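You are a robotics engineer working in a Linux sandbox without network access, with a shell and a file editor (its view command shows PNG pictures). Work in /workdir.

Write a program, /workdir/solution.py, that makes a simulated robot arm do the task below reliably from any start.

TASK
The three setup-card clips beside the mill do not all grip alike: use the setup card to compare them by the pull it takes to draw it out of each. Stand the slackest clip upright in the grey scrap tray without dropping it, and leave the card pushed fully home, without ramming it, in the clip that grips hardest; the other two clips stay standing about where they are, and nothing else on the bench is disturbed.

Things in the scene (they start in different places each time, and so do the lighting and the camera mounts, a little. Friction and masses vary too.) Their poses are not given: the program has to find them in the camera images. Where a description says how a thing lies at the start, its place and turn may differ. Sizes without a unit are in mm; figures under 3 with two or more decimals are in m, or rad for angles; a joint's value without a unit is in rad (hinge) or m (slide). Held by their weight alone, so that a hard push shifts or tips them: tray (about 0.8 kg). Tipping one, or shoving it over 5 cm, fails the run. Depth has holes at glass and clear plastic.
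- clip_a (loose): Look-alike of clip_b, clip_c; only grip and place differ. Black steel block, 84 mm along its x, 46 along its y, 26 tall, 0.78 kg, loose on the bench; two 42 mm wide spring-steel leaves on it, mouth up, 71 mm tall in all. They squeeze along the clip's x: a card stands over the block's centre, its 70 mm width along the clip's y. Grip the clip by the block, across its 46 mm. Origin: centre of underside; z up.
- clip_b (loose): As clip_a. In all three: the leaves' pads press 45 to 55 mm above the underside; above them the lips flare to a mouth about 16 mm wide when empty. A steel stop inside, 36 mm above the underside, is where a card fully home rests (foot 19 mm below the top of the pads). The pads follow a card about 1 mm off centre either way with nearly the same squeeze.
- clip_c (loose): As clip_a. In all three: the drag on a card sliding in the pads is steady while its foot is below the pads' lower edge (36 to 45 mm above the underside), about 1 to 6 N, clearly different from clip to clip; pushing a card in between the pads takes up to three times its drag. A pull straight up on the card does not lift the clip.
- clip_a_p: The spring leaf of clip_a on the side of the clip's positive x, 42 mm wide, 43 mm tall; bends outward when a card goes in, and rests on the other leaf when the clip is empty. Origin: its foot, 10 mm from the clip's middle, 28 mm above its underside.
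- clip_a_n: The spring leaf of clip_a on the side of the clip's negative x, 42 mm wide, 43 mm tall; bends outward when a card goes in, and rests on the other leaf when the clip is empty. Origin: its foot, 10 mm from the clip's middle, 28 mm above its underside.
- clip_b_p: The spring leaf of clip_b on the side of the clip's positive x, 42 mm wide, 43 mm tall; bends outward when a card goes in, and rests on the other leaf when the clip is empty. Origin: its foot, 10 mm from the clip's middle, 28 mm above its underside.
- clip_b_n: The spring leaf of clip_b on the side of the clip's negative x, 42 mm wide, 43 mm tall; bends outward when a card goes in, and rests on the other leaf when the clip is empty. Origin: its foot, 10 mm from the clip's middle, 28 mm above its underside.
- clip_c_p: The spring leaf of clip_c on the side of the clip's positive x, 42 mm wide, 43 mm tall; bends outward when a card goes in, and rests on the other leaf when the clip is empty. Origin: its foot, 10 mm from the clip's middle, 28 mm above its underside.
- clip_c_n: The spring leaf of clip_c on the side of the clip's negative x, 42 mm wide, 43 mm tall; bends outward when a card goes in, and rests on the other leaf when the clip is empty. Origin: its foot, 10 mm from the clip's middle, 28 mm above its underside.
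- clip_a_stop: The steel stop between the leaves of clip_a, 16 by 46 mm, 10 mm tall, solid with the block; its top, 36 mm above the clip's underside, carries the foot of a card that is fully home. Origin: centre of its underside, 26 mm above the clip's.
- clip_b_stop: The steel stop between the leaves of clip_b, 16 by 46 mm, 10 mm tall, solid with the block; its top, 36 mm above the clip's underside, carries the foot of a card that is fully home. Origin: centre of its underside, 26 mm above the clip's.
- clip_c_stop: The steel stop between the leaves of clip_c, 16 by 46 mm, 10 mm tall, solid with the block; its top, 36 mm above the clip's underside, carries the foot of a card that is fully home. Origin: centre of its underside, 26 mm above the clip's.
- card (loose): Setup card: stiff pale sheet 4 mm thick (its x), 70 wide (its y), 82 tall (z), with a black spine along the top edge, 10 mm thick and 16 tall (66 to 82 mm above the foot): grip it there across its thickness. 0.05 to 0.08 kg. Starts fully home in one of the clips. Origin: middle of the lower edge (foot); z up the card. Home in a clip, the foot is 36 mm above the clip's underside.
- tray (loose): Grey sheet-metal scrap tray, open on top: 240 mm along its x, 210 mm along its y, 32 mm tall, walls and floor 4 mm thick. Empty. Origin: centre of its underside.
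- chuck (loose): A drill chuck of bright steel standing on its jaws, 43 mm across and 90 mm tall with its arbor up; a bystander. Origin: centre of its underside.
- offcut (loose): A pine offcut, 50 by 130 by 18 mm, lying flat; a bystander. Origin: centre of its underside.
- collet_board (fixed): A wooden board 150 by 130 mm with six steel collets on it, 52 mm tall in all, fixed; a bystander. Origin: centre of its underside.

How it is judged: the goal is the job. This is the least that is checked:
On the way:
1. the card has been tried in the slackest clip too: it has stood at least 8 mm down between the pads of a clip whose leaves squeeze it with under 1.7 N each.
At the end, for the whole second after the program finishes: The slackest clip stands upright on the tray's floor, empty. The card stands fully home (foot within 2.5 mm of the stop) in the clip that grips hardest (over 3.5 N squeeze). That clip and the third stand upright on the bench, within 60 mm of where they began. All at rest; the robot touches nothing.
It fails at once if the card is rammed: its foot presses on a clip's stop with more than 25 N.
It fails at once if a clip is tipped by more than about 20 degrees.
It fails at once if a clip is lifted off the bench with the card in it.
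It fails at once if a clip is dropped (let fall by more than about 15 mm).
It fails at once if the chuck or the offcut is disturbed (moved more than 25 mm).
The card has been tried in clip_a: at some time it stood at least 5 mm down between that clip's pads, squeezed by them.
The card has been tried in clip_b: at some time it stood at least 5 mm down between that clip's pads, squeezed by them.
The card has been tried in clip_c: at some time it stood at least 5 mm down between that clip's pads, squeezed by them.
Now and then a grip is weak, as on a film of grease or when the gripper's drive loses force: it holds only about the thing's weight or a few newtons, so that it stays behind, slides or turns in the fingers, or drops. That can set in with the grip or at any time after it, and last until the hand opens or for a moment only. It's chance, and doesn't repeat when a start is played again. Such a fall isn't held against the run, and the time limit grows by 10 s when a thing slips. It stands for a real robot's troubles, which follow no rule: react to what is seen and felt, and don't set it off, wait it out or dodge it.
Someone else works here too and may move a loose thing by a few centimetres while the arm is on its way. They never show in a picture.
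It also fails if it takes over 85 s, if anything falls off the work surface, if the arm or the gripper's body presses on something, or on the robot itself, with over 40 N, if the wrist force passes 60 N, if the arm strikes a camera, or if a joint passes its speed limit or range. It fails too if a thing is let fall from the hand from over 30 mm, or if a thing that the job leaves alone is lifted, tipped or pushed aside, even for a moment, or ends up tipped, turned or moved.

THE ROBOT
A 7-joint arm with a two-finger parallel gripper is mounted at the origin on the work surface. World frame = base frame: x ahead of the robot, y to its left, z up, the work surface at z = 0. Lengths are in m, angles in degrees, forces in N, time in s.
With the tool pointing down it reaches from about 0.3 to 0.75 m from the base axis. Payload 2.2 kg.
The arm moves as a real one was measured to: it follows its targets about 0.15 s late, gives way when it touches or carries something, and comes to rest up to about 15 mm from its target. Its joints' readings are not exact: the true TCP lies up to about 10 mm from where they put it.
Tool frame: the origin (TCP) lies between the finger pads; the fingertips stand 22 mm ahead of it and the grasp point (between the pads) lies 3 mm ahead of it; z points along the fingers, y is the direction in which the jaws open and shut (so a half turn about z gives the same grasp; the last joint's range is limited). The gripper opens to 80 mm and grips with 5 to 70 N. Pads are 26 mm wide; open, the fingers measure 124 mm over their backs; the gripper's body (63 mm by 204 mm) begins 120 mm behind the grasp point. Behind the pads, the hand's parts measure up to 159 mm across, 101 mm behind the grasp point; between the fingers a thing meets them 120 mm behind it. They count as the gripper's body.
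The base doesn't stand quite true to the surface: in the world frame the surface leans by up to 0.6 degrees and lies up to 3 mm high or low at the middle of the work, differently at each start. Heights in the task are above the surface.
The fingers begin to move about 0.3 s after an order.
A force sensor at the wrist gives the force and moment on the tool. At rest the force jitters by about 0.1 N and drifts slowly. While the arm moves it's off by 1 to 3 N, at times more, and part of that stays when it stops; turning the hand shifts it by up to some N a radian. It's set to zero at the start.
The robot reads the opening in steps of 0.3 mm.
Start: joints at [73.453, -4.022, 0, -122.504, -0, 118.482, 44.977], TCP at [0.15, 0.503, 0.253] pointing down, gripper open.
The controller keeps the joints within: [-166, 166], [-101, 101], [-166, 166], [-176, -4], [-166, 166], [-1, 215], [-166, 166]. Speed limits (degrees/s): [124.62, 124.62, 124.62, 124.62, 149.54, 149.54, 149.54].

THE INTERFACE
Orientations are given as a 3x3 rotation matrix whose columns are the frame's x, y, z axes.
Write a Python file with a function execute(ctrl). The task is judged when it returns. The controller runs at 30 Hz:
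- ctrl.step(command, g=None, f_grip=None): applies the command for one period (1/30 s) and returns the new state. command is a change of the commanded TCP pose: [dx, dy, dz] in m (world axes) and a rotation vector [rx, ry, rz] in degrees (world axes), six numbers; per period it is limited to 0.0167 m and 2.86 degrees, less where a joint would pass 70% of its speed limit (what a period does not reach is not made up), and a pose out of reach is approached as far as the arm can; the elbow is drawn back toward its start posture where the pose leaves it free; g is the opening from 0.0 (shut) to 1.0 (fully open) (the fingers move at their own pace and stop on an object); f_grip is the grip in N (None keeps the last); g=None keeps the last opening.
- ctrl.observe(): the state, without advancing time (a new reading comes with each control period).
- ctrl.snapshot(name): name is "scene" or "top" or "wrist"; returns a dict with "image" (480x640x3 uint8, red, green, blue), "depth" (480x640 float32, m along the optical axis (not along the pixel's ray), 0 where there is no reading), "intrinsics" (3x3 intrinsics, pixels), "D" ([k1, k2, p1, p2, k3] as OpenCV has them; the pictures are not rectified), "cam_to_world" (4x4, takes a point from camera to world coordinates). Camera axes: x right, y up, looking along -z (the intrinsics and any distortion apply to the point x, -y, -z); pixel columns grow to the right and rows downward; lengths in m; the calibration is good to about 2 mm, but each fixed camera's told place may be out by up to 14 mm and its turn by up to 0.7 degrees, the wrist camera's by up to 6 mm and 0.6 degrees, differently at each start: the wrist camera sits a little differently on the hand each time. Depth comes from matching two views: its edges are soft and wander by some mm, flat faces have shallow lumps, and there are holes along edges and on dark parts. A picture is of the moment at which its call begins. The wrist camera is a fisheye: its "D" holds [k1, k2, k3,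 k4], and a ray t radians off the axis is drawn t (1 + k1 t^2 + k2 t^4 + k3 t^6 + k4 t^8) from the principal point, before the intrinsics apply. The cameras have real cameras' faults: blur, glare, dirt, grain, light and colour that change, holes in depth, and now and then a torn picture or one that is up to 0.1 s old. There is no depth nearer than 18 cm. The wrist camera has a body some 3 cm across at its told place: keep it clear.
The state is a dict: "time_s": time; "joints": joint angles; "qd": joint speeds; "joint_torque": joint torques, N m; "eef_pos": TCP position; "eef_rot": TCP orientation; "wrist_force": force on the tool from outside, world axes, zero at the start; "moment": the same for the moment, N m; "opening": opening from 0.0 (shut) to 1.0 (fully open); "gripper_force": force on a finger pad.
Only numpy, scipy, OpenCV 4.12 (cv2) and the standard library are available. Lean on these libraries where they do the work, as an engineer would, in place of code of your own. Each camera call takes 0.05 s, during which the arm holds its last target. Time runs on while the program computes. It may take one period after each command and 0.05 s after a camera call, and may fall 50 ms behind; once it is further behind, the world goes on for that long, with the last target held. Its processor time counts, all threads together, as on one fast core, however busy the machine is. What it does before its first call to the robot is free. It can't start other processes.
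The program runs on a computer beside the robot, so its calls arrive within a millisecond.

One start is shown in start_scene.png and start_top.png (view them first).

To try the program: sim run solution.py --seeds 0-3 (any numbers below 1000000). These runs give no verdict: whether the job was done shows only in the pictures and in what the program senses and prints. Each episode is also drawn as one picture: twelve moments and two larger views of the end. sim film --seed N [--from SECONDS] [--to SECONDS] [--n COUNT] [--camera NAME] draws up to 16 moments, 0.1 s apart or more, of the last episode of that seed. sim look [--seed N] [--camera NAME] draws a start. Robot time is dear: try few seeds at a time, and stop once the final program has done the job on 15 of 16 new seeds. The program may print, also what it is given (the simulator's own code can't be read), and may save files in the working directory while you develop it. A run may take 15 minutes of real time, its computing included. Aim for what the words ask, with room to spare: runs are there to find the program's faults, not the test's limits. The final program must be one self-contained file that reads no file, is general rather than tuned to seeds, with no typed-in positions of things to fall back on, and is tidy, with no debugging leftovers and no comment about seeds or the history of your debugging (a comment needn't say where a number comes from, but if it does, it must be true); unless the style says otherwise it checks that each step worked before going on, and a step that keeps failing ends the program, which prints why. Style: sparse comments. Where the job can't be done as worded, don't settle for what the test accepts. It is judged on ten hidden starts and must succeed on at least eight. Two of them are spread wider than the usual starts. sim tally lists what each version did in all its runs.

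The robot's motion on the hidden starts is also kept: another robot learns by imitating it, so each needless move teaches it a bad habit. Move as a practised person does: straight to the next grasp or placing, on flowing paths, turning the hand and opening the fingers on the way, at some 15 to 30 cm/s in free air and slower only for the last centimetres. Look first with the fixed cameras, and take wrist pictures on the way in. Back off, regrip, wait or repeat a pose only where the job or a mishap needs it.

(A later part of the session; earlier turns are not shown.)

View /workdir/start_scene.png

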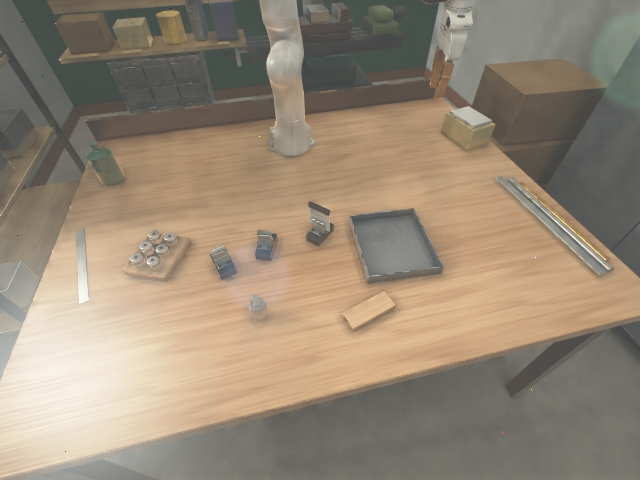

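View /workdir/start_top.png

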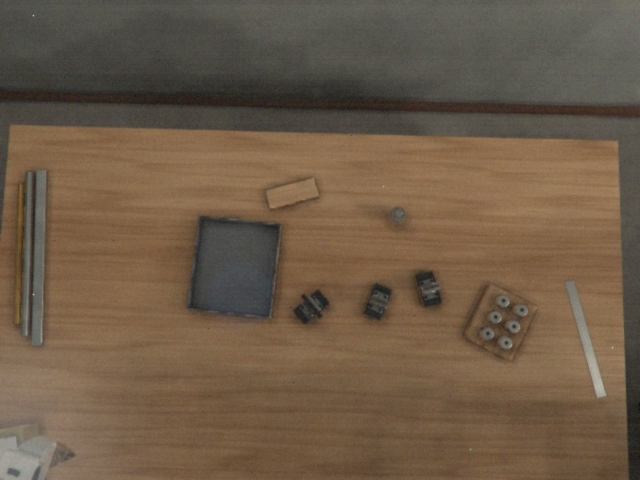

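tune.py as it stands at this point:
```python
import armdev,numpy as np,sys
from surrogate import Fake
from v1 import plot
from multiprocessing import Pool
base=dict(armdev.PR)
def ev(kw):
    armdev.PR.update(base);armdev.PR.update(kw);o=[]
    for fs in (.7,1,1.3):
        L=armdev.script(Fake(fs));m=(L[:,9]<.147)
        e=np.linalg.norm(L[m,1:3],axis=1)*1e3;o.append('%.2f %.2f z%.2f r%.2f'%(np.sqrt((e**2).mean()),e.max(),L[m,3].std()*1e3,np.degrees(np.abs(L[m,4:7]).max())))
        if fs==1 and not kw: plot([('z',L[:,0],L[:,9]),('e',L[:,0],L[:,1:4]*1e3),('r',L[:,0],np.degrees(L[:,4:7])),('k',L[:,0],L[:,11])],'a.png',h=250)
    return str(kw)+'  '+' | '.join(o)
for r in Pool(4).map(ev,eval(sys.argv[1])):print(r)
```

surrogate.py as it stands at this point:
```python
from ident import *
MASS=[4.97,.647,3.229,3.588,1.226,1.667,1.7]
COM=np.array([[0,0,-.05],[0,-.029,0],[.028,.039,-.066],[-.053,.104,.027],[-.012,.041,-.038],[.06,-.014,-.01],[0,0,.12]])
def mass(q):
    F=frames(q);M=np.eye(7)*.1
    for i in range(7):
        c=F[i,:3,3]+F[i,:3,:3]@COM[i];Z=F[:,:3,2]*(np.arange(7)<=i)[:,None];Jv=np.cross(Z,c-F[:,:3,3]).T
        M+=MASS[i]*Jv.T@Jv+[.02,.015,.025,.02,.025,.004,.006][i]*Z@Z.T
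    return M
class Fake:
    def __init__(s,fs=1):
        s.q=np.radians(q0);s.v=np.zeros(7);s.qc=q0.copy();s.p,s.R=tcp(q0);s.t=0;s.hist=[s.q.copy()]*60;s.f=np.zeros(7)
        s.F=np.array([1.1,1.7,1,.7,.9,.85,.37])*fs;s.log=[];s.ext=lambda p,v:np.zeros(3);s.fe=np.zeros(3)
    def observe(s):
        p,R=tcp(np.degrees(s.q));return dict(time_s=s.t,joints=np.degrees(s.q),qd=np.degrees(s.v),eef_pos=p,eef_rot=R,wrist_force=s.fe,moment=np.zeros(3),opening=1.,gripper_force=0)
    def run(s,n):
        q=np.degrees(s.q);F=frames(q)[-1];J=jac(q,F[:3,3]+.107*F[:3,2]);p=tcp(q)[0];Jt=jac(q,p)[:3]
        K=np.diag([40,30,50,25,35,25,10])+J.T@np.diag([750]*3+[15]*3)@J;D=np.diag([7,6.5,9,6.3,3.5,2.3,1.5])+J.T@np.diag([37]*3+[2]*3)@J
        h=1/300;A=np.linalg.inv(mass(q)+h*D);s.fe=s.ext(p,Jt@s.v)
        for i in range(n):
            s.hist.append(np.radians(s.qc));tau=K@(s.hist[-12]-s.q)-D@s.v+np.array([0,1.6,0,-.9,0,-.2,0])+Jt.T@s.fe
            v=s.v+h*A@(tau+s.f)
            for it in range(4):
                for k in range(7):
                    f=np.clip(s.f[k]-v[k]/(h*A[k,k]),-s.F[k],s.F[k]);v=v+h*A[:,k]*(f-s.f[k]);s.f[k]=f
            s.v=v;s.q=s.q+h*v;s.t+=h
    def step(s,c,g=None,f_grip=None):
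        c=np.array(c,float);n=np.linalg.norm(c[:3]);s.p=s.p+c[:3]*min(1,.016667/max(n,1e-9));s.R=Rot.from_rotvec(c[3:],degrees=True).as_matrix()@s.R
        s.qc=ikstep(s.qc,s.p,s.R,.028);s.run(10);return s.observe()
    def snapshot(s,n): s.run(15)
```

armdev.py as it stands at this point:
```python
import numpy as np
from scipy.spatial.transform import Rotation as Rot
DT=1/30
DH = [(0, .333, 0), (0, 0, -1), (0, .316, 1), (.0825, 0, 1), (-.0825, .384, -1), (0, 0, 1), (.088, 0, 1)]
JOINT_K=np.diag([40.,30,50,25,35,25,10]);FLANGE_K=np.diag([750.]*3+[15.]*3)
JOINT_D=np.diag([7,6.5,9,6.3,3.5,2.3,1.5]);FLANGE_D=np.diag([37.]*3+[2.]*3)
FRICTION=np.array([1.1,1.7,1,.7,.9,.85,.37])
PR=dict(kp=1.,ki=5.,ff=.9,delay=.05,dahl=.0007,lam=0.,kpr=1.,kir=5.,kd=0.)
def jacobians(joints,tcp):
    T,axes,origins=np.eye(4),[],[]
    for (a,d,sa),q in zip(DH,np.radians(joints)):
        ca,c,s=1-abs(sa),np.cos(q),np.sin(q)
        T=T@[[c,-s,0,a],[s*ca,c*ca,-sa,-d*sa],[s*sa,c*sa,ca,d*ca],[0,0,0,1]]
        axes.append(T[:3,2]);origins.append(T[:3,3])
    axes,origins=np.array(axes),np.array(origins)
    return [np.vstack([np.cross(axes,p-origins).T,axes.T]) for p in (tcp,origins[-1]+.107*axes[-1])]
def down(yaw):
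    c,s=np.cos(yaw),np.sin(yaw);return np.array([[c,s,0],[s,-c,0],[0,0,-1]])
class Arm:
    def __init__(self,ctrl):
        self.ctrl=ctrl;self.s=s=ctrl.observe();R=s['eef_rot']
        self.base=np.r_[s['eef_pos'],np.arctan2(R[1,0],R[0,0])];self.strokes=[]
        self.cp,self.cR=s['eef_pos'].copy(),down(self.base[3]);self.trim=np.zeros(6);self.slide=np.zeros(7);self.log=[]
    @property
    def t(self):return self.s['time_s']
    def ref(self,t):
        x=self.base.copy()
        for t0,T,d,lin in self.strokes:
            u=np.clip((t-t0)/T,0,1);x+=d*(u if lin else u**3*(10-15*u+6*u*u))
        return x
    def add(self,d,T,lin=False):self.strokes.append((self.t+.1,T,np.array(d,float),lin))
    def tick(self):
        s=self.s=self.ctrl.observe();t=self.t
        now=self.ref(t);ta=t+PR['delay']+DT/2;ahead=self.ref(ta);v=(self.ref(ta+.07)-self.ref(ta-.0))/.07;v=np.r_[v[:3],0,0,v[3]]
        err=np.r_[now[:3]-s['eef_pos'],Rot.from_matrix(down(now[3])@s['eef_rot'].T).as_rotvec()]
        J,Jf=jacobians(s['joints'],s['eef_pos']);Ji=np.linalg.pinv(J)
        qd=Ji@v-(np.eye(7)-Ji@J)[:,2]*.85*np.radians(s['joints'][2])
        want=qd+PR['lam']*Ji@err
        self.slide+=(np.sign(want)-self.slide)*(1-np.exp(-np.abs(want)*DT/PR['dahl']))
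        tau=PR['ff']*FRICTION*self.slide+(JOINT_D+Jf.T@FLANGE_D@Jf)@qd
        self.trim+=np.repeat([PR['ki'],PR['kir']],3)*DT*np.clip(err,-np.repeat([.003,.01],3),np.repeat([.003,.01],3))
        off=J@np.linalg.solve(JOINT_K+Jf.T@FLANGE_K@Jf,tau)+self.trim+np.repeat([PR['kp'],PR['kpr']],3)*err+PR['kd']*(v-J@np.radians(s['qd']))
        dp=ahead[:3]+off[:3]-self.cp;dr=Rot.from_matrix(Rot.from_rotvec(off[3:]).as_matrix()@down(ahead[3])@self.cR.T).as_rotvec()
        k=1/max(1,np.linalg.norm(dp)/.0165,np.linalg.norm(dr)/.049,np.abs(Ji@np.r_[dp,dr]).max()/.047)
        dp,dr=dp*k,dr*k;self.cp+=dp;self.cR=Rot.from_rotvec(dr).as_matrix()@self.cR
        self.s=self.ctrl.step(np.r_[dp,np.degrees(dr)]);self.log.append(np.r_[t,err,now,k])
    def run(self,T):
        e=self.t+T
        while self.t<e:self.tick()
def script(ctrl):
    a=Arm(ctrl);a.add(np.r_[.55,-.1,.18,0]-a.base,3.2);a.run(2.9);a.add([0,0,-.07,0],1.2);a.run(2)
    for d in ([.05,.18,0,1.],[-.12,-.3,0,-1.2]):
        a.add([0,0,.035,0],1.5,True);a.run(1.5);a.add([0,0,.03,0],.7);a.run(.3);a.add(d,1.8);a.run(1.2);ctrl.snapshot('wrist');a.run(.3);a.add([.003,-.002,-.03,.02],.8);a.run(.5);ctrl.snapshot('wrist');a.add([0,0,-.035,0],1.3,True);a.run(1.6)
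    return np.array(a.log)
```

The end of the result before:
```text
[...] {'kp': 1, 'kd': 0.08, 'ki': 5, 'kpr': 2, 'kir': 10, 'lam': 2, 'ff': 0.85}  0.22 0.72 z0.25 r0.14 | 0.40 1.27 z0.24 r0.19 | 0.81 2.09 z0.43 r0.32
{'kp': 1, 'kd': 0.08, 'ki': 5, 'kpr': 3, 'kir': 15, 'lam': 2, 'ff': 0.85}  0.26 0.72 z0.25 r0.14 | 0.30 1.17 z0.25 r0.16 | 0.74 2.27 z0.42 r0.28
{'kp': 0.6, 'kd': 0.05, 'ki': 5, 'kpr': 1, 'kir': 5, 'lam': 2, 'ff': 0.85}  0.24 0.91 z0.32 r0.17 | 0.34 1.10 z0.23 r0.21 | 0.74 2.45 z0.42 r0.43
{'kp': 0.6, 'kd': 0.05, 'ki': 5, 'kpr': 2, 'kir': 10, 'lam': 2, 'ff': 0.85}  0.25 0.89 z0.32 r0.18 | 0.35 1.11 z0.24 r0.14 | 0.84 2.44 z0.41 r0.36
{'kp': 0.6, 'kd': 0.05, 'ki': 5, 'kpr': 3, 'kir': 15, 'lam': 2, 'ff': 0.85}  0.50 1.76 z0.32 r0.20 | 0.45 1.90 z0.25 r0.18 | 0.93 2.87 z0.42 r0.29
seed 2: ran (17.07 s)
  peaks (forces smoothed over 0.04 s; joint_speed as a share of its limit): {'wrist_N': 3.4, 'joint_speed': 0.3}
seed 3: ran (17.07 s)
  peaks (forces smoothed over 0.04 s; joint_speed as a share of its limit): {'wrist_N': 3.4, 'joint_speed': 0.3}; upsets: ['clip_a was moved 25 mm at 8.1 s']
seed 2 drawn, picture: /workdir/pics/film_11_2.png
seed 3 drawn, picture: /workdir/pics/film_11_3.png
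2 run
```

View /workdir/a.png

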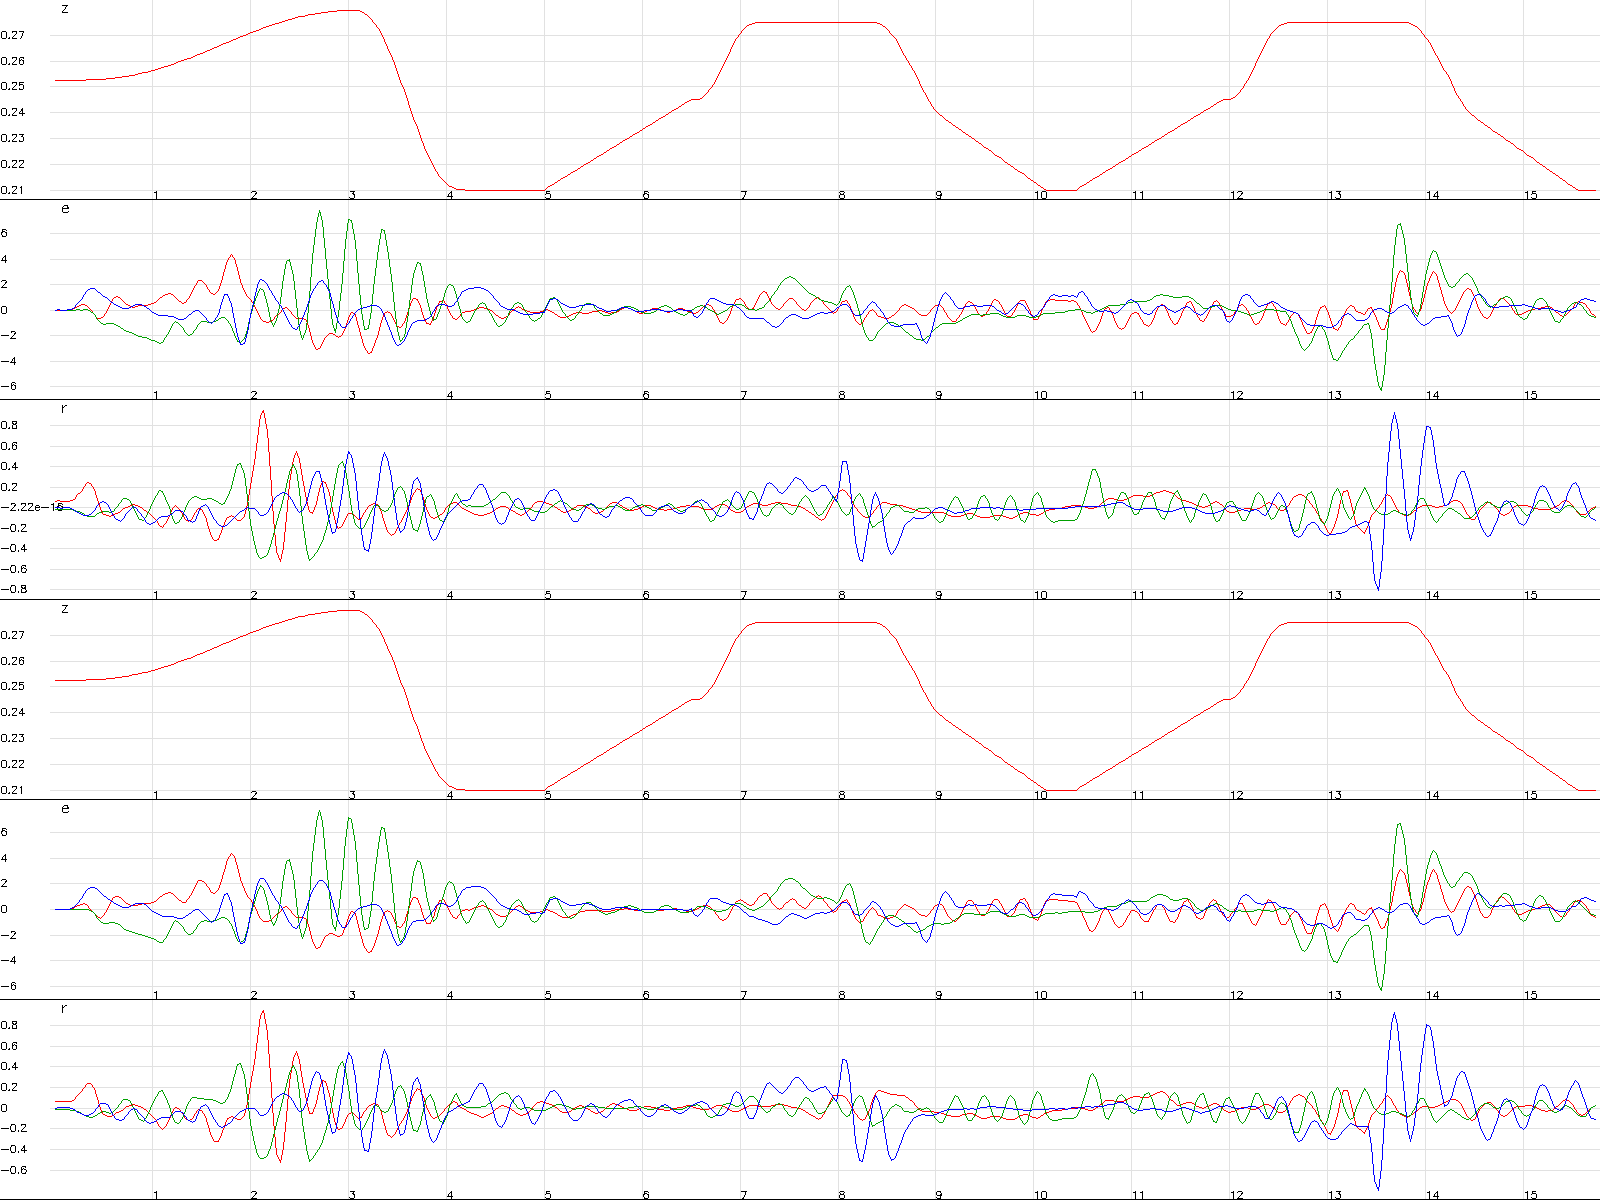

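```bash
cd /workdir; python3 - <<'E'
s=open('surrogate.py').read()
s=s.replace("class Fake:","X0=np.r_[[1.1,1.7,1,.7,.9,.85,.37],[7,6.5,9,6.3,3.5,2.3,1.5],1.6,-.9,-.2,11.5,1.,1.,.028]\nimport os\nX=np.load('X.npy') if os.path.exists('X.npy') else X0\nclass Fake:")
s=s.replace("def __init__(s,fs=1):","def __init__(s,fs=1,x=None):\n        s.x=X if x is None else x")
s=s.replace("np.array([1.1,1.7,1,.7,.9,.85,.37])*fs","s.x[:7]*fs").replace("np.diag([7,6.5,9,6.3,3.5,2.3,1.5])+J","np.diag(s.x[7:14])+J")
s=s.replace("np.array([0,1.6,0,-.9,0,-.2,0])","np.array([0,s.x[14],0,s.x[15],0,s.x[16],0])").replace("s.hist[-12]","s.hist[-1-int(s.x[17])]*(1-s.x[17]%1)+s.hist[-2-int(s.x[17])]*(s.x[17]%1)")
s=s.replace("mass(q)+h*D","mass(q)*s.x[18]+np.eye(7)*.1*(s.x[19]-1)+h*D").replace("s.R,.028)","s.R,s.x[20])")
open('surrogate.py','w').write(s)
E
cat > fit.py <<'E'
from surrogate import *
import armdev
from scipy.optimize import least_squares
from multiprocessing import Pool
log,snaps=pickle.load(open(sorted(glob.glob('data/p1*'))[-1],'rb'))
L2=np.load(sorted(glob.glob('data/p2*'))[0])
def res(x):
    f=Fake(x=x);prev=(log[0][0],log[0][1]);r=[]
    for cp,cy,s in log:
        gap=s['time_s']-f.t-1/30
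        if gap>.003:f.run(int(round(gap*300)))
        o=f.step(np.r_[cp-prev[0],0,0,cy-prev[1]]);prev=(cp,cy);w=.2 if 8.2<f.t<20 else 1
        r.append(w*np.r_[(o['eef_pos']-s['eef_pos'])*1e3,(o['joints']-s['joints'])*1.,(o['qd']-s['qd'])*.7])
    return np.ravel(r)
P=Pool(4)
def J(x):
    d=np.abs(X0)*.03;R=P.map(res,[x]+[x+np.eye(len(x))[i]*d[i] for i in range(len(x))]);return np.array([(r-R[0])/k for r,k in zip(R[1:],d)]).T
print(res(X0).std())
o=least_squares(res,X0,J,x_scale=np.abs(X0),max_nfev=8);print(o.fun.std(),o.x);np.save('X.npy',o.x)
E
time OMP_NUM_THREADS=1 python3 fit.py; sed -i 's/^PR=.*/PR=dict(kp=.6,ki=4.,ff=.85,delay=.05,dahl=.0007,lam=2.,kpr=2.,kir=10.,kd=0.07)/' armdev.py;  OMP_NUM_THREADS=1 python3 tune.py "[{}]"
```

View /workdir/a.png

```text
1.3920227839721757
0.22167654029665487 [ 1.208  1.667  0.801  0.747  0.921  0.923  0.347  6.522  6.658  8.894  6.276  3.415  1.508  1.274  1.621 -0.71  -0.211 23.598  1.     0.479  0.028]
{}  1.10 3.02 z0.72 r0.59 | 0.95 2.89 z0.65 r0.52 | 1.24 3.49 z0.83 r0.46

real	2m18.888s
user	7m27.977s
sys	0m0.179s
```

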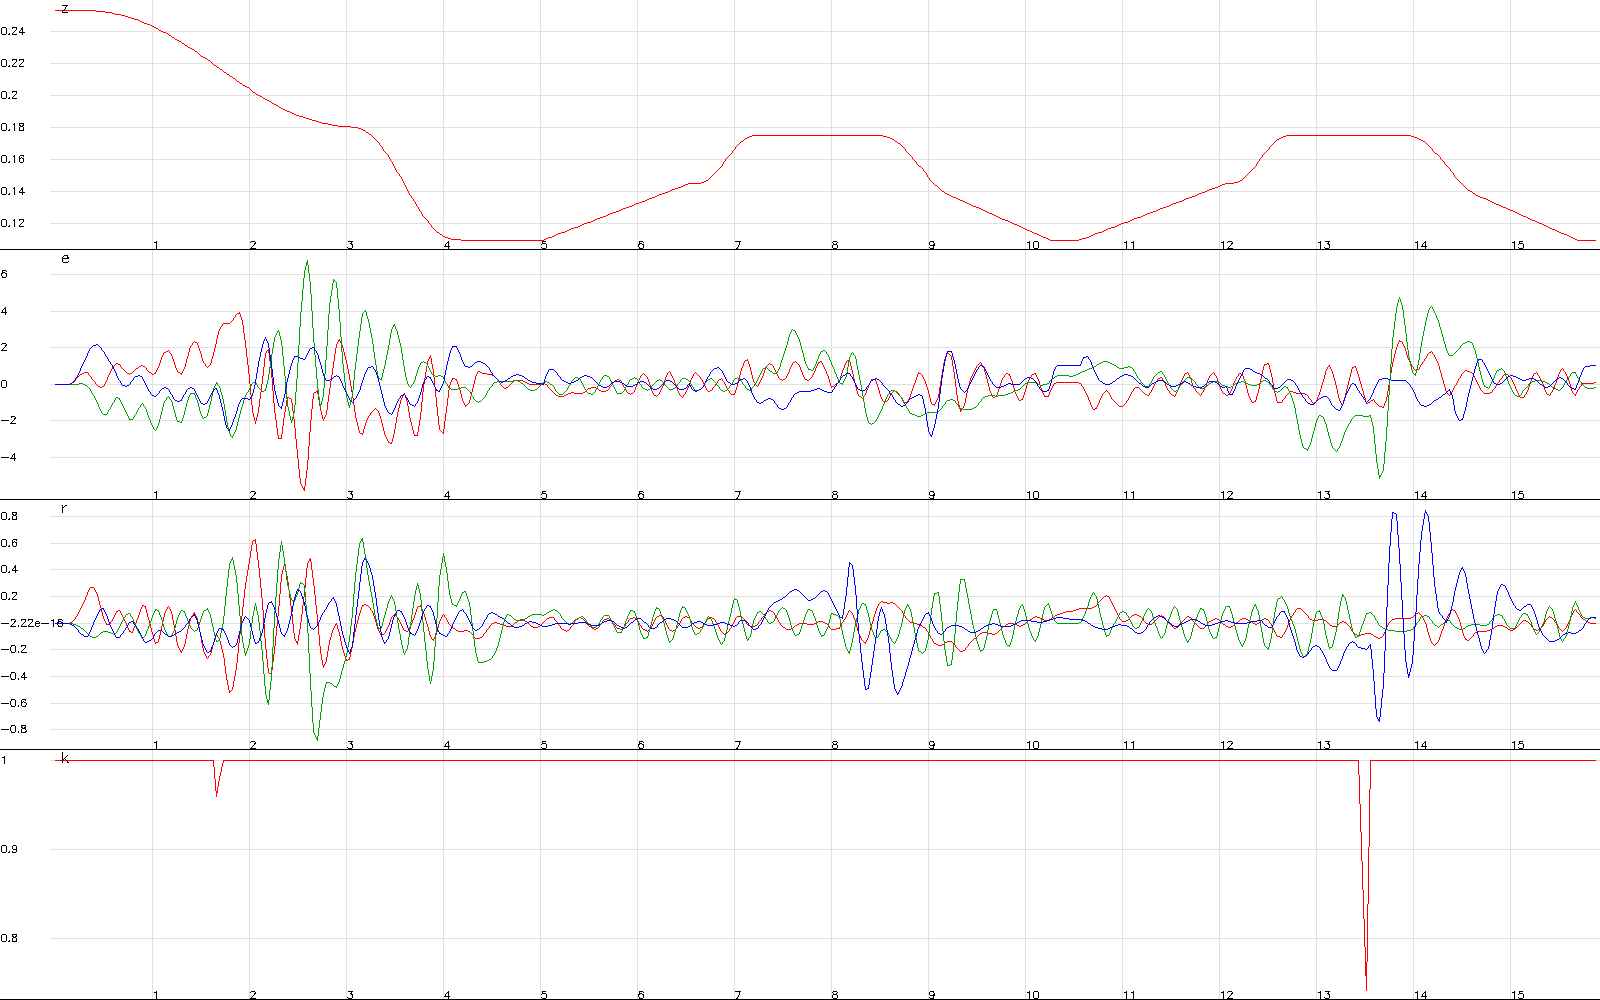

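```bash
cd /workdir; python3 - <<'E'
s=open('armdev.py').read()
s=s.replace("[7,6.5,9,6.3,3.5,2.3,1.5]","[6.5,6.7,8.9,6.3,3.4,1.5,1.3]").replace("[1.1,1.7,1,.7,.9,.85,.37])","[1.2,1.67,.8,.75,.92,.92,.35]);BIAS=np.array([0,-1.6,0,.7,0,.2,0])")
s=s.replace("tau=PR['ff']","tau=BIAS+PR['ff']")
s=s.replace("def tick(self):","def snap(self):\n        self.tick(.025);self.ctrl.snapshot('wrist')\n    def tick(self,extra=0):").replace("+DT/2;","+DT/2+extra;")
s=s.replace("v=(self.ref(ta+.07)-self.ref(ta-.0))/.07","v=(self.ref(ta+PR['lead'])-self.ref(ta))/PR['lead']").replace("ctrl.snapshot('wrist');a.","a.snap();a.")
s=s.replace("+PR['kd']*(v-J@np.radians(s['qd']))","+PR['kd']*(vn-J@np.radians(s['qd']))").replace("        err=np.r_","        vn=(self.ref(t+.01)-self.ref(t-.01))/.02;vn=np.r_[vn[:3],0,0,vn[3]]\n        err=np.r_")
s=s.replace("kd=0.07)","kd=0.07,lead=.1)").replace("delay=.05","delay=.08")
open('armdev.py','w').write(s)
E
cat > tune2.py <<'E'
import armdev,numpy as np,sys
from surrogate import Fake
from multiprocessing import Pool
def ev(kw):
    armdev.PR.update(kw);c=0
    for fs in (.88,1.12):
        L=armdev.script(Fake(fs));m=(L[:,9]<.147)
        c+=np.sqrt((L[m,1:3]**2).sum(1).mean())*1e3+.15*np.sqrt((L[:,1:4]**2).sum(1).mean())*1e3+5*np.diff(L[:,1:4],2,axis=0).std()*1e3+np.degrees(L[m,4:7]).std()
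    return c
rng=np.random.default_rng(0);mu=dict(kp=.3,ki=2.5,ff=.9,delay=.08,dahl=.0007,lam=1.5,kpr=.6,kir=4.,kd=.03,lead=.1);P=Pool(4);K=list(mu);sg=np.array([.5,.4,.07,.12,.7,.6,.5,.4,.5,.4])
for it in range(8):
    C=[{k:mu[k]*np.exp(s*rng.normal()) for k,s in zip(K,sg)} for i in range(23)]+[mu];r=P.map(ev,C);o=np.argsort(r)[:5]
    mu={k:float(np.exp(np.mean([np.log(C[i][k]) for i in o]))) for k in K};sg*=.88;print('%.3f %.3f'%(r[-1],min(r)),{k:round(v,4) for k,v in mu.items()},flush=True)
E
OMP_NUM_THREADS=1 python3 tune2.py
```

```text
2.579 2.443 {'kp': 0.2225, 'ki': 2.5393, 'ff': 0.9181, 'delay': 0.0834, 'dahl': 0.0007, 'lam': 2.1866, 'kpr': 0.6422, 'kir': 4.1933, 'kd': 0.0201, 'lead': 0.1064}
2.404 2.331 {'kp': 0.2591, 'ki': 2.4935, 'ff': 0.936, 'delay': 0.083, 'dahl': 0.0007, 'lam': 2.6069, 'kpr': 0.5975, 'kir': 3.571, 'kd': 0.019, 'lead': 0.121}
2.310 2.287 {'kp': 0.3018, 'ki': 2.7097, 'ff': 0.9491, 'delay': 0.0804, 'dahl': 0.0005, 'lam': 3.0438, 'kpr': 0.5557, 'kir': 3.0583, 'kd': 0.0228, 'lead': 0.1159}
2.221 2.171 {'kp': 0.265, 'ki': 3.1163, 'ff': 0.9376, 'delay': 0.0813, 'dahl': 0.0004, 'lam': 3.3192, 'kpr': 0.5864, 'kir': 3.1677, 'kd': 0.0248, 'lead': 0.1196}
2.203 2.172 {'kp': 0.3066, 'ki': 3.7001, 'ff': 0.9524, 'delay': 0.0838, 'dahl': 0.0005, 'lam': 4.2393, 'kpr': 0.5237, 'kir': 3.4365, 'kd': 0.0277, 'lead': 0.1339}
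2.113 2.113 {'kp': 0.3251, 'ki': 3.4709, 'ff': 0.9668, 'delay': 0.0832, 'dahl': 0.0004, 'lam': 4.709, 'kpr': 0.4559, 'kir': 3.4927, 'kd': 0.0329, 'lead': 0.1215}
2.119 2.110 {'kp': 0.347, 'ki': 3.7096, 'ff': 0.9656, 'delay': 0.0838, 'dahl': 0.0005, 'lam': 4.7336, 'kpr': 0.4624, 'kir': 3.2185, 'kd': 0.0327, 'lead': 0.1292}
2.110 2.110 {'kp': 0.34, 'ki': 3.5498, 'ff': 0.9603, 'delay': 0.0838, 'dahl': 0.0005, 'lam': 4.5866, 'kpr': 0.5439, 'kir': 3.4584, 'kd': 0.0335, 'lead': 0.1194}
```

```bash
cd /workdir; sed -i 's/^PR=.*/PR=dict(kp=.35,ki=3.3,ff=.95,delay=.083,dahl=.0005,lam=4.,kpr=.35,kir=3.3,kd=0.03,lead=.12)/' armdev.py;  OMP_NUM_THREADS=1 python3 tune.py "[{}]"
```

View /workdir/a.png

```text
{}  0.60 2.15 z0.77 r0.40 | 0.26 0.79 z0.52 r0.26 | 0.74 2.97 z0.53 r0.56
```

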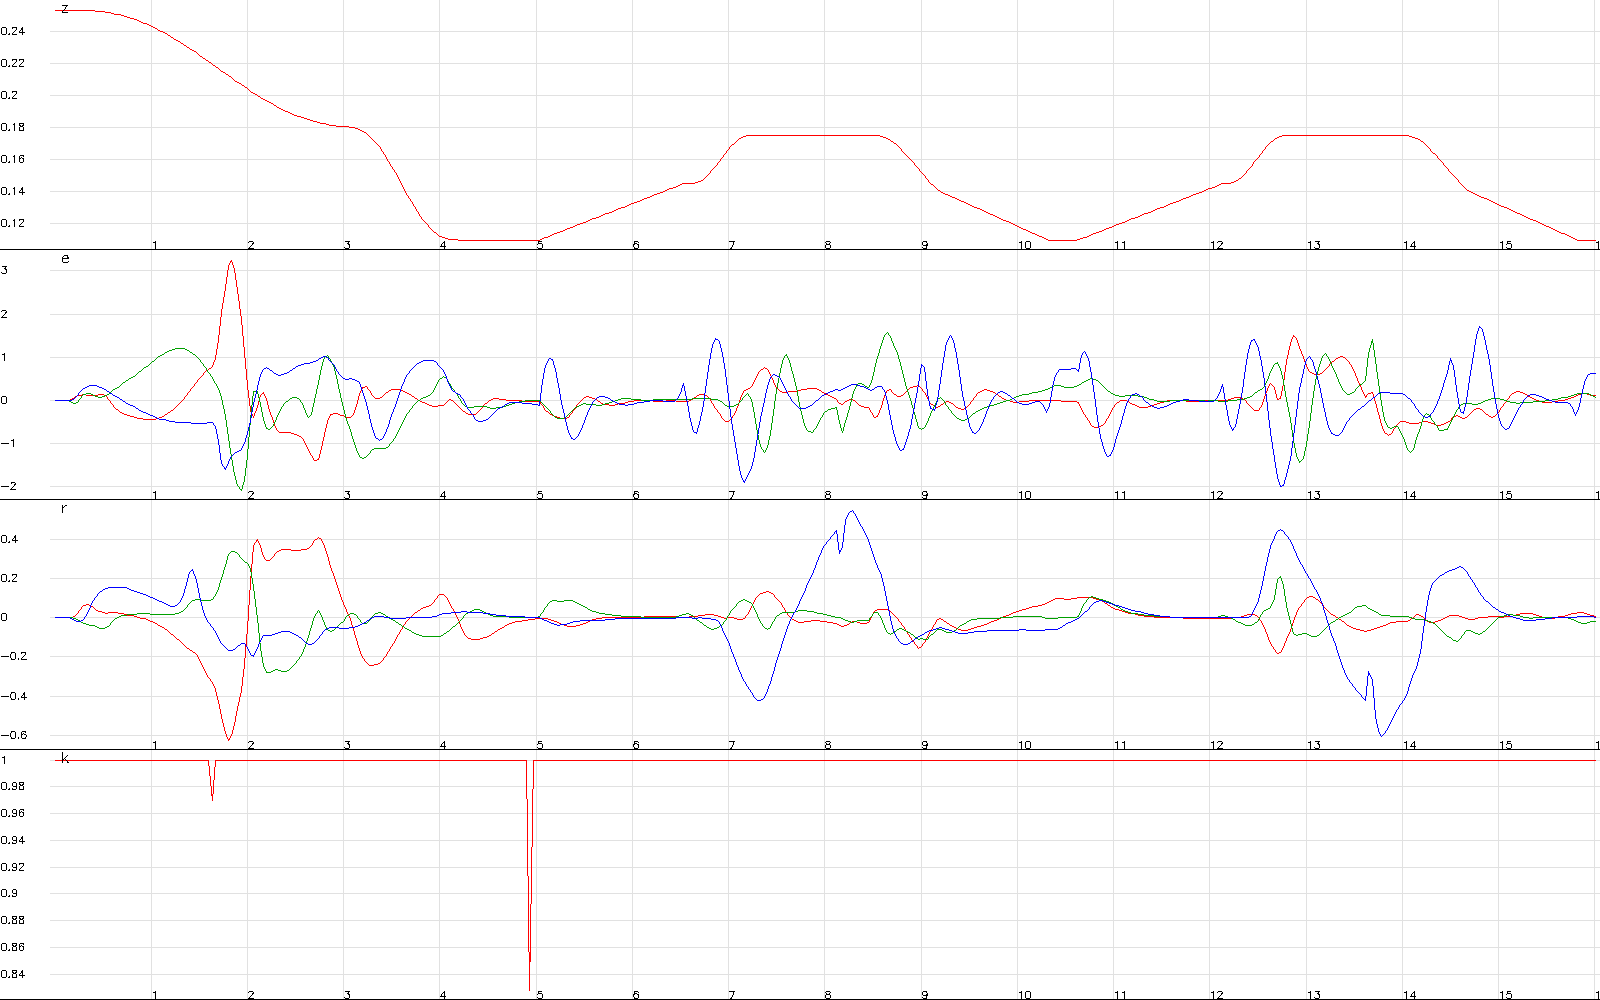

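```bash
cd /workdir; cat > p_head.py <<'E'
"""Rank three clips by the pull on a card, leave the card in the hardest, scrap the slackest."""
from dataclasses import dataclass, field

import cv2
import numpy as np
from scipy.optimize import least_squares
from scipy.spatial.transform import Rotation

cv2.setNumThreads(1)
DT = 1 / 30

# Sizes in m; heights are above a clip's underside.
BLOCK = np.array([0.042, 0.023])  # half length, half width
BLOCK_TOP, STOP, PADS_TOP, LIPS = 0.026, 0.036, 0.055, 0.071
CARD_TALL = 0.082
TRAY = np.array([0.118, 0.103])  # centre to the middle of the walls
TRAY_FLOOR, TRAY_WALL = 0.004, 0.032
FINGERTIP, STROKE = 0.022, 0.080


class Failure(Exception):
    """The job cannot go on."""


def unit(angle):
    return np.array([np.cos(angle), np.sin(angle)])


def turn(angle):
    return np.column_stack([unit(angle), unit(angle + np.pi / 2)])


def half_turn(angle):
    return (angle + np.pi / 2) % np.pi - np.pi / 2


E
cat > p_vision.py <<'E'
# ---------------------------------------------------------------- seeing

class Shape:
    """Plan-view templates of a thing, one pair (raised, tall) for each turn."""

    def __init__(self, cell, radius, parts):
        self.cell, self.cells = cell, int(radius / cell)
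        self.yaws = np.radians(np.arange(0, 180, 5))
        axis = np.arange(-self.cells, self.cells + 1) * cell
        grid = np.stack(np.meshgrid(axis, axis, indexing="ij"), -1)
        self.templates = np.zeros((len(self.yaws), len(axis), len(axis), 2), np.float32)
        for template, yaw in zip(self.templates, self.yaws):
            for layer, weight, region in parts(*np.abs(grid @ turn(yaw)).transpose(2, 0, 1)):
                template[region, layer] += weight / region.sum()


def clip_parts(x, y):
    outside = np.maximum(x - BLOCK[0], y - BLOCK[1])
    ends = (outside < 0) & (x > 0.018)
    around = (outside > 0) & (outside < 0.012) & (x > 0.012)
    leaves = (x < 0.007) & (y < 0.02)
    return [(0, 0.35, ends), (0, -0.3, around), (1, 0.22, leaves), (1, -0.13, ends)]


def tray_parts(x, y):
    outside = np.maximum(x - TRAY[0], y - TRAY[1])
    inside = (outside < -0.015) & (outside > -0.04)
    return [(0, 0.5, np.abs(outside) < 0.006), (0, -0.5, inside)]


CLIP_SHAPE = Shape(0.003, 0.066, clip_parts)
TRAY_SHAPE = Shape(0.006, 0.168, tray_parts)


class Camera:
    def __init__(self, shot, stride):
        self.K, self.D = np.array(shot["intrinsics"], float), np.array(shot["D"], float)
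        self.model = cv2.fisheye if len(self.D) == 4 else cv2
        self.stride = stride
        rows, cols = shot["depth"].shape
        pixels = np.stack(np.meshgrid(np.arange(0., cols, stride), np.arange(0., rows, stride)), -1)
        plane = self.model.undistortPoints(pixels.reshape(-1, 1, 2), self.K, self.D).reshape(pixels.shape)
        self.rays = np.dstack([plane[..., 0], -plane[..., 1], -np.ones(plane.shape[:2])]).astype(np.float32)
        self.usable = np.linalg.norm(plane, axis=-1) < 2.5

    def cloud(self, shot, pose):
        depth = shot["depth"][::self.stride, ::self.stride]
        points = cv2.transform(self.rays * depth[..., None], pose[:3])
        return points, (depth > 0) & self.usable


class View:
    """One picture as points with their heights above the bench, which is fitted around a place."""

    def __init__(self, camera, shot, pose, centre, radius):
        self.camera, self.shot, self.pose = camera, shot, pose
        points, valid = camera.cloud(shot, pose)
        valid &= (np.abs(points[..., 0] - centre[0]) < radius) & (np.abs(points[..., 1] - centre[1]) < radius)
        points = points[valid]
        sample = points[::len(points) // 3000 + 1].astype(float)
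        sample = sample[np.abs(sample[:, 2]) < 0.05]
        self.plane = np.zeros(3)
        if len(sample) > 200:
            basis = np.c_[sample[:, :2], np.ones(len(sample))]
            self.plane[2] = np.percentile(sample[:, 2], 35)
            for band in (0.012, 0.008, 0.005, 0.003):
                flat = np.abs(basis @ self.plane - sample[:, 2]) < band
                self.plane = np.linalg.lstsq(basis[flat], sample[flat, 2], rcond=None)[0]
        self.xy = points[:, :2]
        self.height = points[:, 2] - self.bench(self.xy)

    def bench(self, xy):
        return xy @ self.plane[:2] + self.plane[2]

    def heights_near(self, xy, radius):
        return self.height[np.hypot(*(self.xy - xy).T) < radius]

    def find(self, shape, centre, reach, yaw=None, count=1, ceiling=0.13):
        """The best matches of a shape within reach of centre, as (score, xy, yaw)."""
        span = int(reach / shape.cell)
        half = span + shape.cells
        size = 2 * half + 1
        cells = np.rint((self.xy - centre) / shape.cell).astype(int) + half
        keep = (cells.min(1) >= 0) & (cells.max(1) < size) & (self.height < ceiling) & (self.height > -0.02)
        index, height = cells[keep] @ [size, 1], self.height[keep]
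        seen, raised, tall = (np.bincount(index, w, size * size) for w in (None, height > 0.012, height > 0.045))
        if shape is TRAY_SHAPE:
            raised = np.minimum(3 * raised, seen)
        layers = np.stack([2 * raised - seen, 2 * tall - seen], -1) / np.maximum(seen, 1)[:, None]
        layers = layers.reshape(size, size, 2).astype(np.float32)
        turns = np.arange(len(shape.yaws))
        if yaw is not None:
            turns = turns[np.abs(half_turn(shape.yaws - yaw)) < np.radians(33)]
        scores = np.array([cv2.matchTemplate(layers, shape.templates[k], cv2.TM_CCORR) for k in turns])
        found = []
        for _ in range(count):
            k, i, j = np.unravel_index(scores.argmax(), scores.shape)
            found.append((float(scores[k, i, j]), centre + (np.array([i, j]) - span) * shape.cell, shape.yaws[turns[k]]))
            gap = int(0.06 / shape.cell)
            scores[:, max(i - gap, 0):i + gap, max(j - gap, 0):j + gap] = -1
        return found

    def project(self, points):
        """Pixel positions and depths of world points."""
        local = (points.reshape(-1, 3) - self.pose[:3, 3]) @ self.pose[:3, :3] * [1, -1, -1]
        pixels = cv2.fisheye.distortPoints((local[:, :2] / local[:, 2:])[:, None], self.camera.K, self.camera.D)
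        return pixels.reshape(*points.shape[:-1], 2).astype(np.float32), local[:, 2].reshape(points.shape[:-1])

    def fit_block(self, xy, yaw):
        """Refine a clip's pose on the outline of its dark block in a wrist picture; None if unclear."""
        ends = [((sx * BLOCK[0], y), (sx, 0)) for sx in (-1, 1) for y in np.linspace(-0.019, 0.019, 14)]
        sides = [((sx * x, sy * BLOCK[1]), (0, sy))
                 for sx in (-1, 1) for sy in (-1, 1) for x in np.linspace(0.016, 0.039, 8)]
        outline, normal = np.array(ends + sides).transpose(1, 0, 2)
        lever = outline[:, 0] * normal[:, 1] - outline[:, 1] * normal[:, 0]
        design = np.c_[normal, lever / BLOCK[0], np.abs(normal)]  # shift, turn, growth of the outline
        prior = np.diag([0.05, 0.05, 0.05, 0.7, 0.7])
        red = cv2.GaussianBlur(np.log(self.shot["image"][..., 0] + np.float32(8)), (0, 0), 0.7)
        for search in (0.005, 0.0025):
            at, out = xy + outline @ turn(yaw).T, normal @ turn(yaw).T
            side_hidden = ((self.pose[:2, 3] - at) * out).sum(1) < 0
            steps = np.arange(-search - 0.0005, search + 0.00051, 0.00025)
            rails = at[:, None] + out[:, None] * steps[:, None]
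            pixels, depth = self.project(np.dstack([rails, self.bench(rails) + BLOCK_TOP * side_hidden[:, None]]))
            profile = cv2.remap(red, pixels, None, cv2.INTER_LINEAR)
            rise = profile[:, 4:] - profile[:, :-4]
            beyond = cv2.remap(self.shot["depth"], pixels, None, cv2.INTER_NEAREST)[:, -4:].max(1)
            clear = (beyond > depth[:, -1] - 0.015) & (rise.max(1) > 0.08)
            if (clear[:len(ends)].sum() < 8) or (clear[len(ends):].sum() < 4):
                return None
            peak = np.maximum(rise - 0.7 * rise.max(1, keepdims=True), 0)[clear]
            peak *= np.abs(steps[2:-2] - steps[2:-2][peak.argmax(1), None]) < 0.001
            offset = 1e3 * (peak @ steps[2:-2]) / peak.sum(1)
            weight = np.where(side_hidden, 1, 0.5)[clear]
            A, b = np.vstack([design[clear] * weight[:, None], prior]), np.r_[offset * weight, np.zeros(5)]
            fit = least_squares(lambda p: A @ p - b, np.zeros(5), lambda p: A.copy(),
                                loss="soft_l1", f_scale=0.3, max_nfev=12)
            xy, yaw = xy + turn(yaw) @ fit.x[:2] / 1e3, yaw + fit.x[2] / 1e3 / BLOCK[0]
        self.dbg=(fit.x,np.median(np.abs(fit.fun)),clear,pixels[clear,len(steps)//2],offset)
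        return (xy, yaw) if np.median(np.abs(fit.fun)) < 0.6 else None


def mount_error(camera, shot, state):
    """Where the wrist camera shows the open fingertips, less where they are (tool frame); None if unclear."""
    points, valid = camera.cloud(shot, shot["cam_to_world"])
    points = (points[valid] - state["eef_pos"]) @ state["eef_rot"]
    points = points[(points[:, 2] < 0.04) & (np.abs(points[:, 0]) < 0.03) & (np.abs(points[:, 1]) < 0.06)]
    left, right = points[points[:, 1] < 0], points[points[:, 1] > 0]
    if min(len(left), len(right)) < 12:
        return None
    faces = np.percentile(left[:, 1], 90), np.percentile(right[:, 1], 10)
    if abs(faces[1] - faces[0] - STROKE * state["opening"]) > 0.003:
        return None
    return np.clip([np.percentile(points[:, 0], 95) - 0.011, np.mean(faces), 0], -0.008, 0.008)


E
cat p_head.py p_vision.py > vis.py; cat > t1.py <<'E'
from vis import *
import pickle,glob,time
np.set_printoptions(precision=4,suppress=True,linewidth=160)
for f in sorted(glob.glob('data/p0*')):
    d=pickle.load(open(f,'rb'));t=time.time();c=np.array([.5,0]);cam=Camera(d['top'],1);v=View(cam,d['top'],d['top']['cam_to_world'],c,.6);t1=time.time()
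    r=v.find(CLIP_SHAPE,c,.45,count=5);t2=time.time();tr=v.find(TRAY_SHAPE,c,.55,count=2);t3=time.time()
    print([(round(s,2),*xy.round(3).tolist(),round(np.degrees(y)),int((v.heights_near(xy,.04)>.085).sum())) for s,xy,y in r+tr],np.diff([t,t1,t2,t3]))
    w=Camera(d['wrist'],2);print(mount_error(w,d['wrist'],d['s']),mount_error(Camera(d['wrist'],1),d['wrist'],d['s']))
log,snaps=pickle.load(open(sorted(glob.glob('data/p1*'))[-1],'rb'))
ims=[]
for tag,s,st in snaps:
    if len(s['D'])==4 and tag!='start':
        t=time.time();c=st['eef_pos'][:2];v=View(w,s,s['cam_to_world'],c,.16);t1=time.time();sc,xy,y=v.find(CLIP_SHAPE,c,.065,ceiling=.078)[0];t2=time.time();r=v.fit_block(xy,y);t3=time.time()
        print(tag,round(sc,2),xy,np.degrees(y).round(1),r and (r[0],np.degrees(r[1]).round(2)),v.bench(xy).round(4),v.dbg[:2],v.dbg[2].sum(),np.diff([t,t1,t2,t3]))
        im=cv2.resize(np.clip(s['image'][180:320,240:380,::-1]*1.7,0,255).astype(np.uint8),None,fx=3,fy=3,interpolation=cv2.INTER_CUBIC)
        for p in v.dbg[3]: cv2.circle(im,tuple(((p-[240,180]+.5)*3).astype(int)),1,(0,255,0))
        ims.append(im)
cv2.imwrite('a.png',np.vstack([np.hstack(ims[:4]),np.hstack(ims[4:8])]))
E
OMP_NUM_THREADS=1 python3 t1.py
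```

View /workdir/a.png

```text
[(0.87, 0.461, 0.114, 100, 0), (0.85, 0.506, -0.027, 165, 0), (0.84, 0.398, -0.21, 60, 140), (0.46, 0.614, -0.381, 85, 0), (0.45, 0.713, -0.39, 85, 0), (0.66, 0.59, 0.294, 170, 0), (0.37, 0.584, 0.084, 170, 0)] [0.0671 0.3872 0.1252]
[ 0.0004 -0.0003  0.    ] [ 0.0004 -0.0003  0.    ]
[(0.9, 0.488, 0.024, 130, 0), (0.81, 0.659, -0.141, 50, 0), (0.71, 0.503, -0.258, 95, 114), (0.47, 0.548, -0.375, 85, 0), (0.44, 0.449, -0.372, 90, 0), (0.79, 0.53, 0.276, 170, 0), (0.35, 0.566, 0.498, 80, 0)] [0.0373 0.3728 0.1173]
[-0.0035  0.0013  0.    ] [-0.0034  0.0013  0.    ]
[(0.86, 0.572, -0.078, 145, 0), (0.84, 0.47, -0.162, 35, 0), (0.8, 0.482, 0.192, 35, 96), (0.4, 0.782, -0.096, 5, 6), (0.35, 0.824, 0.036, 65, 0), (0.72, 0.512, 0.42, 175, 0), (0.32, 0.446, 0.42, 0, 0)] [0.034  0.3688 0.1231]
[-0.0046  0.0007  0.    ] [-0.0045  0.0006  0.    ]
[(0.86, 0.563, -0.066, 25, 0), (0.85, 0.557, 0.168, 75, 0), (0.77, 0.593, -0.219, 95, 133), (0.44, 0.689, -0.369, 115, 0), (0.43, 0.596, -0.408, 115, 0), (0.78, 0.554, 0.444, 5, 0), (0.37, 0.548, 0.516, 0, 0)] [0.035  0.3633 0.1225]
[-0.0027 -0.0047  0.    ] [-0.0027 -0.0047  0.    ]
[(0.87, 0.425, -0.114, 115, 0), (0.85, 0.563, -0.159, 140, 0), (0.83, 0.491, 0.15, 100, 116), (0.45, 0.548, -0.327, 110, 0), (0.45, 0.449, -0.36, 105, 0), (0.81, 0.416, 0.414, 5, 0), (0.34, 0.35, 0.408, 5, 0)] [0.0352 0.3798 0.1245]
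[ 0.0008 -0.0004  0.    ] [ 0.0009 -0.0004  0.    ]
[(0.89, 0.539, 0.075, 145, 0), (0.88, 0.506, -0.102, 95, 117), (0.83, 0.554, -0.261, 65, 0), (0.48, 0.41, -0.405, 90, 0), (0.42, 0.515, -0.387, 95, 0), (0.83, 0.434, 0.288, 0, 0), (0.36, 0.494, 0.288, 0, 0)] [0.0366 0.3714 0.1289]
[0.0046 0.0011 0.    ] [0.0046 0.0011 0.    ]
above 0.68 [ 0.5994 -0.2409] 100.0 (array([ 0.6007, -0.2411]), np.float64(100.17)) 0.0051 (array([-0.0637,  0.0271,  0.0446, -0.1766, -0.29  ]), np.float64(0.15988781358629384)) 55 [0.0021 0.0363 0.0057]
hover 0.68 [ 0.6017 -0.2419] 100.0 (array([ 0.6015, -0.2408]), np.float64(100.07)) 0.0048 (array([ 0.0043, -0.0226, -0.0152, -0.1978,  1.0951]), np.float64(0.16363509254237638)) 50 [0.0017 0.0355 0.004 ]
pre 0.65 [ 0.5991 -0.2436] 105.0 (array([ 0.5978, -0.2413]), np.float64(100.28)) 0.0049 (array([ 0.0733,  0.0898, -0.3061, -0.2114, -2.2636]), np.float64(0.1064282136421251)) 44 [0.0016 0.0353 0.0043]
grip 0.61 [ 0.5997 -0.2368] 95.0 (array([ 0.6014, -0.2391]), np.float64(100.69)) 0.0047 (array([ 0.1363, -0.4785,  1.994 , -0.1353, -0.0938]), np.float64(0.182494194350109)) 48 [0.0016 0.0356 0.0042]
out 0.57 [ 0.6016 -0.2391] 95.0 (array([ 0.6012, -0.2398]), np.float64(100.72)) 0.0045 (array([-0.1412, -1.2676,  1.1815, -0.1584,  0.1429]), np.float64(0.21800317338428166)) 47 [0.0016 0.034  0.0042]
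in 0.63 [ 0.6021 -0.2383] 95.0 (array([ 0.6016, -0.2392]), np.float64(101.03)) 0.0046 (array([-0.0546, -0.4873,  1.5161, -0.1555,  0.4866]), np.float64(0.10812353231330635)) 49 [0.0016 0.0344 0.0041]
next 0.66 [0.5724 0.145 ] 70.0 (array([0.57  , 0.1458]), np.float64(71.06)) 0.0042 (array([-0.015 ,  0.136 ,  0.1219, -0.3734, -2.101 ]), np.float64(0.08815152511449487)) 52 [0.0017 0.0342 0.0046]
next 0.74 [ 0.5763 -0.0912] 25.0 (array([ 0.5771, -0.0898]), np.float64(23.7)) 0.0043 (array([ 0.017 , -0.034 ,  0.1015, -0.6417, -1.9319]), np.float64(0.11471853555619038)) 56 [0.0017 0.0349 0.0047]
```

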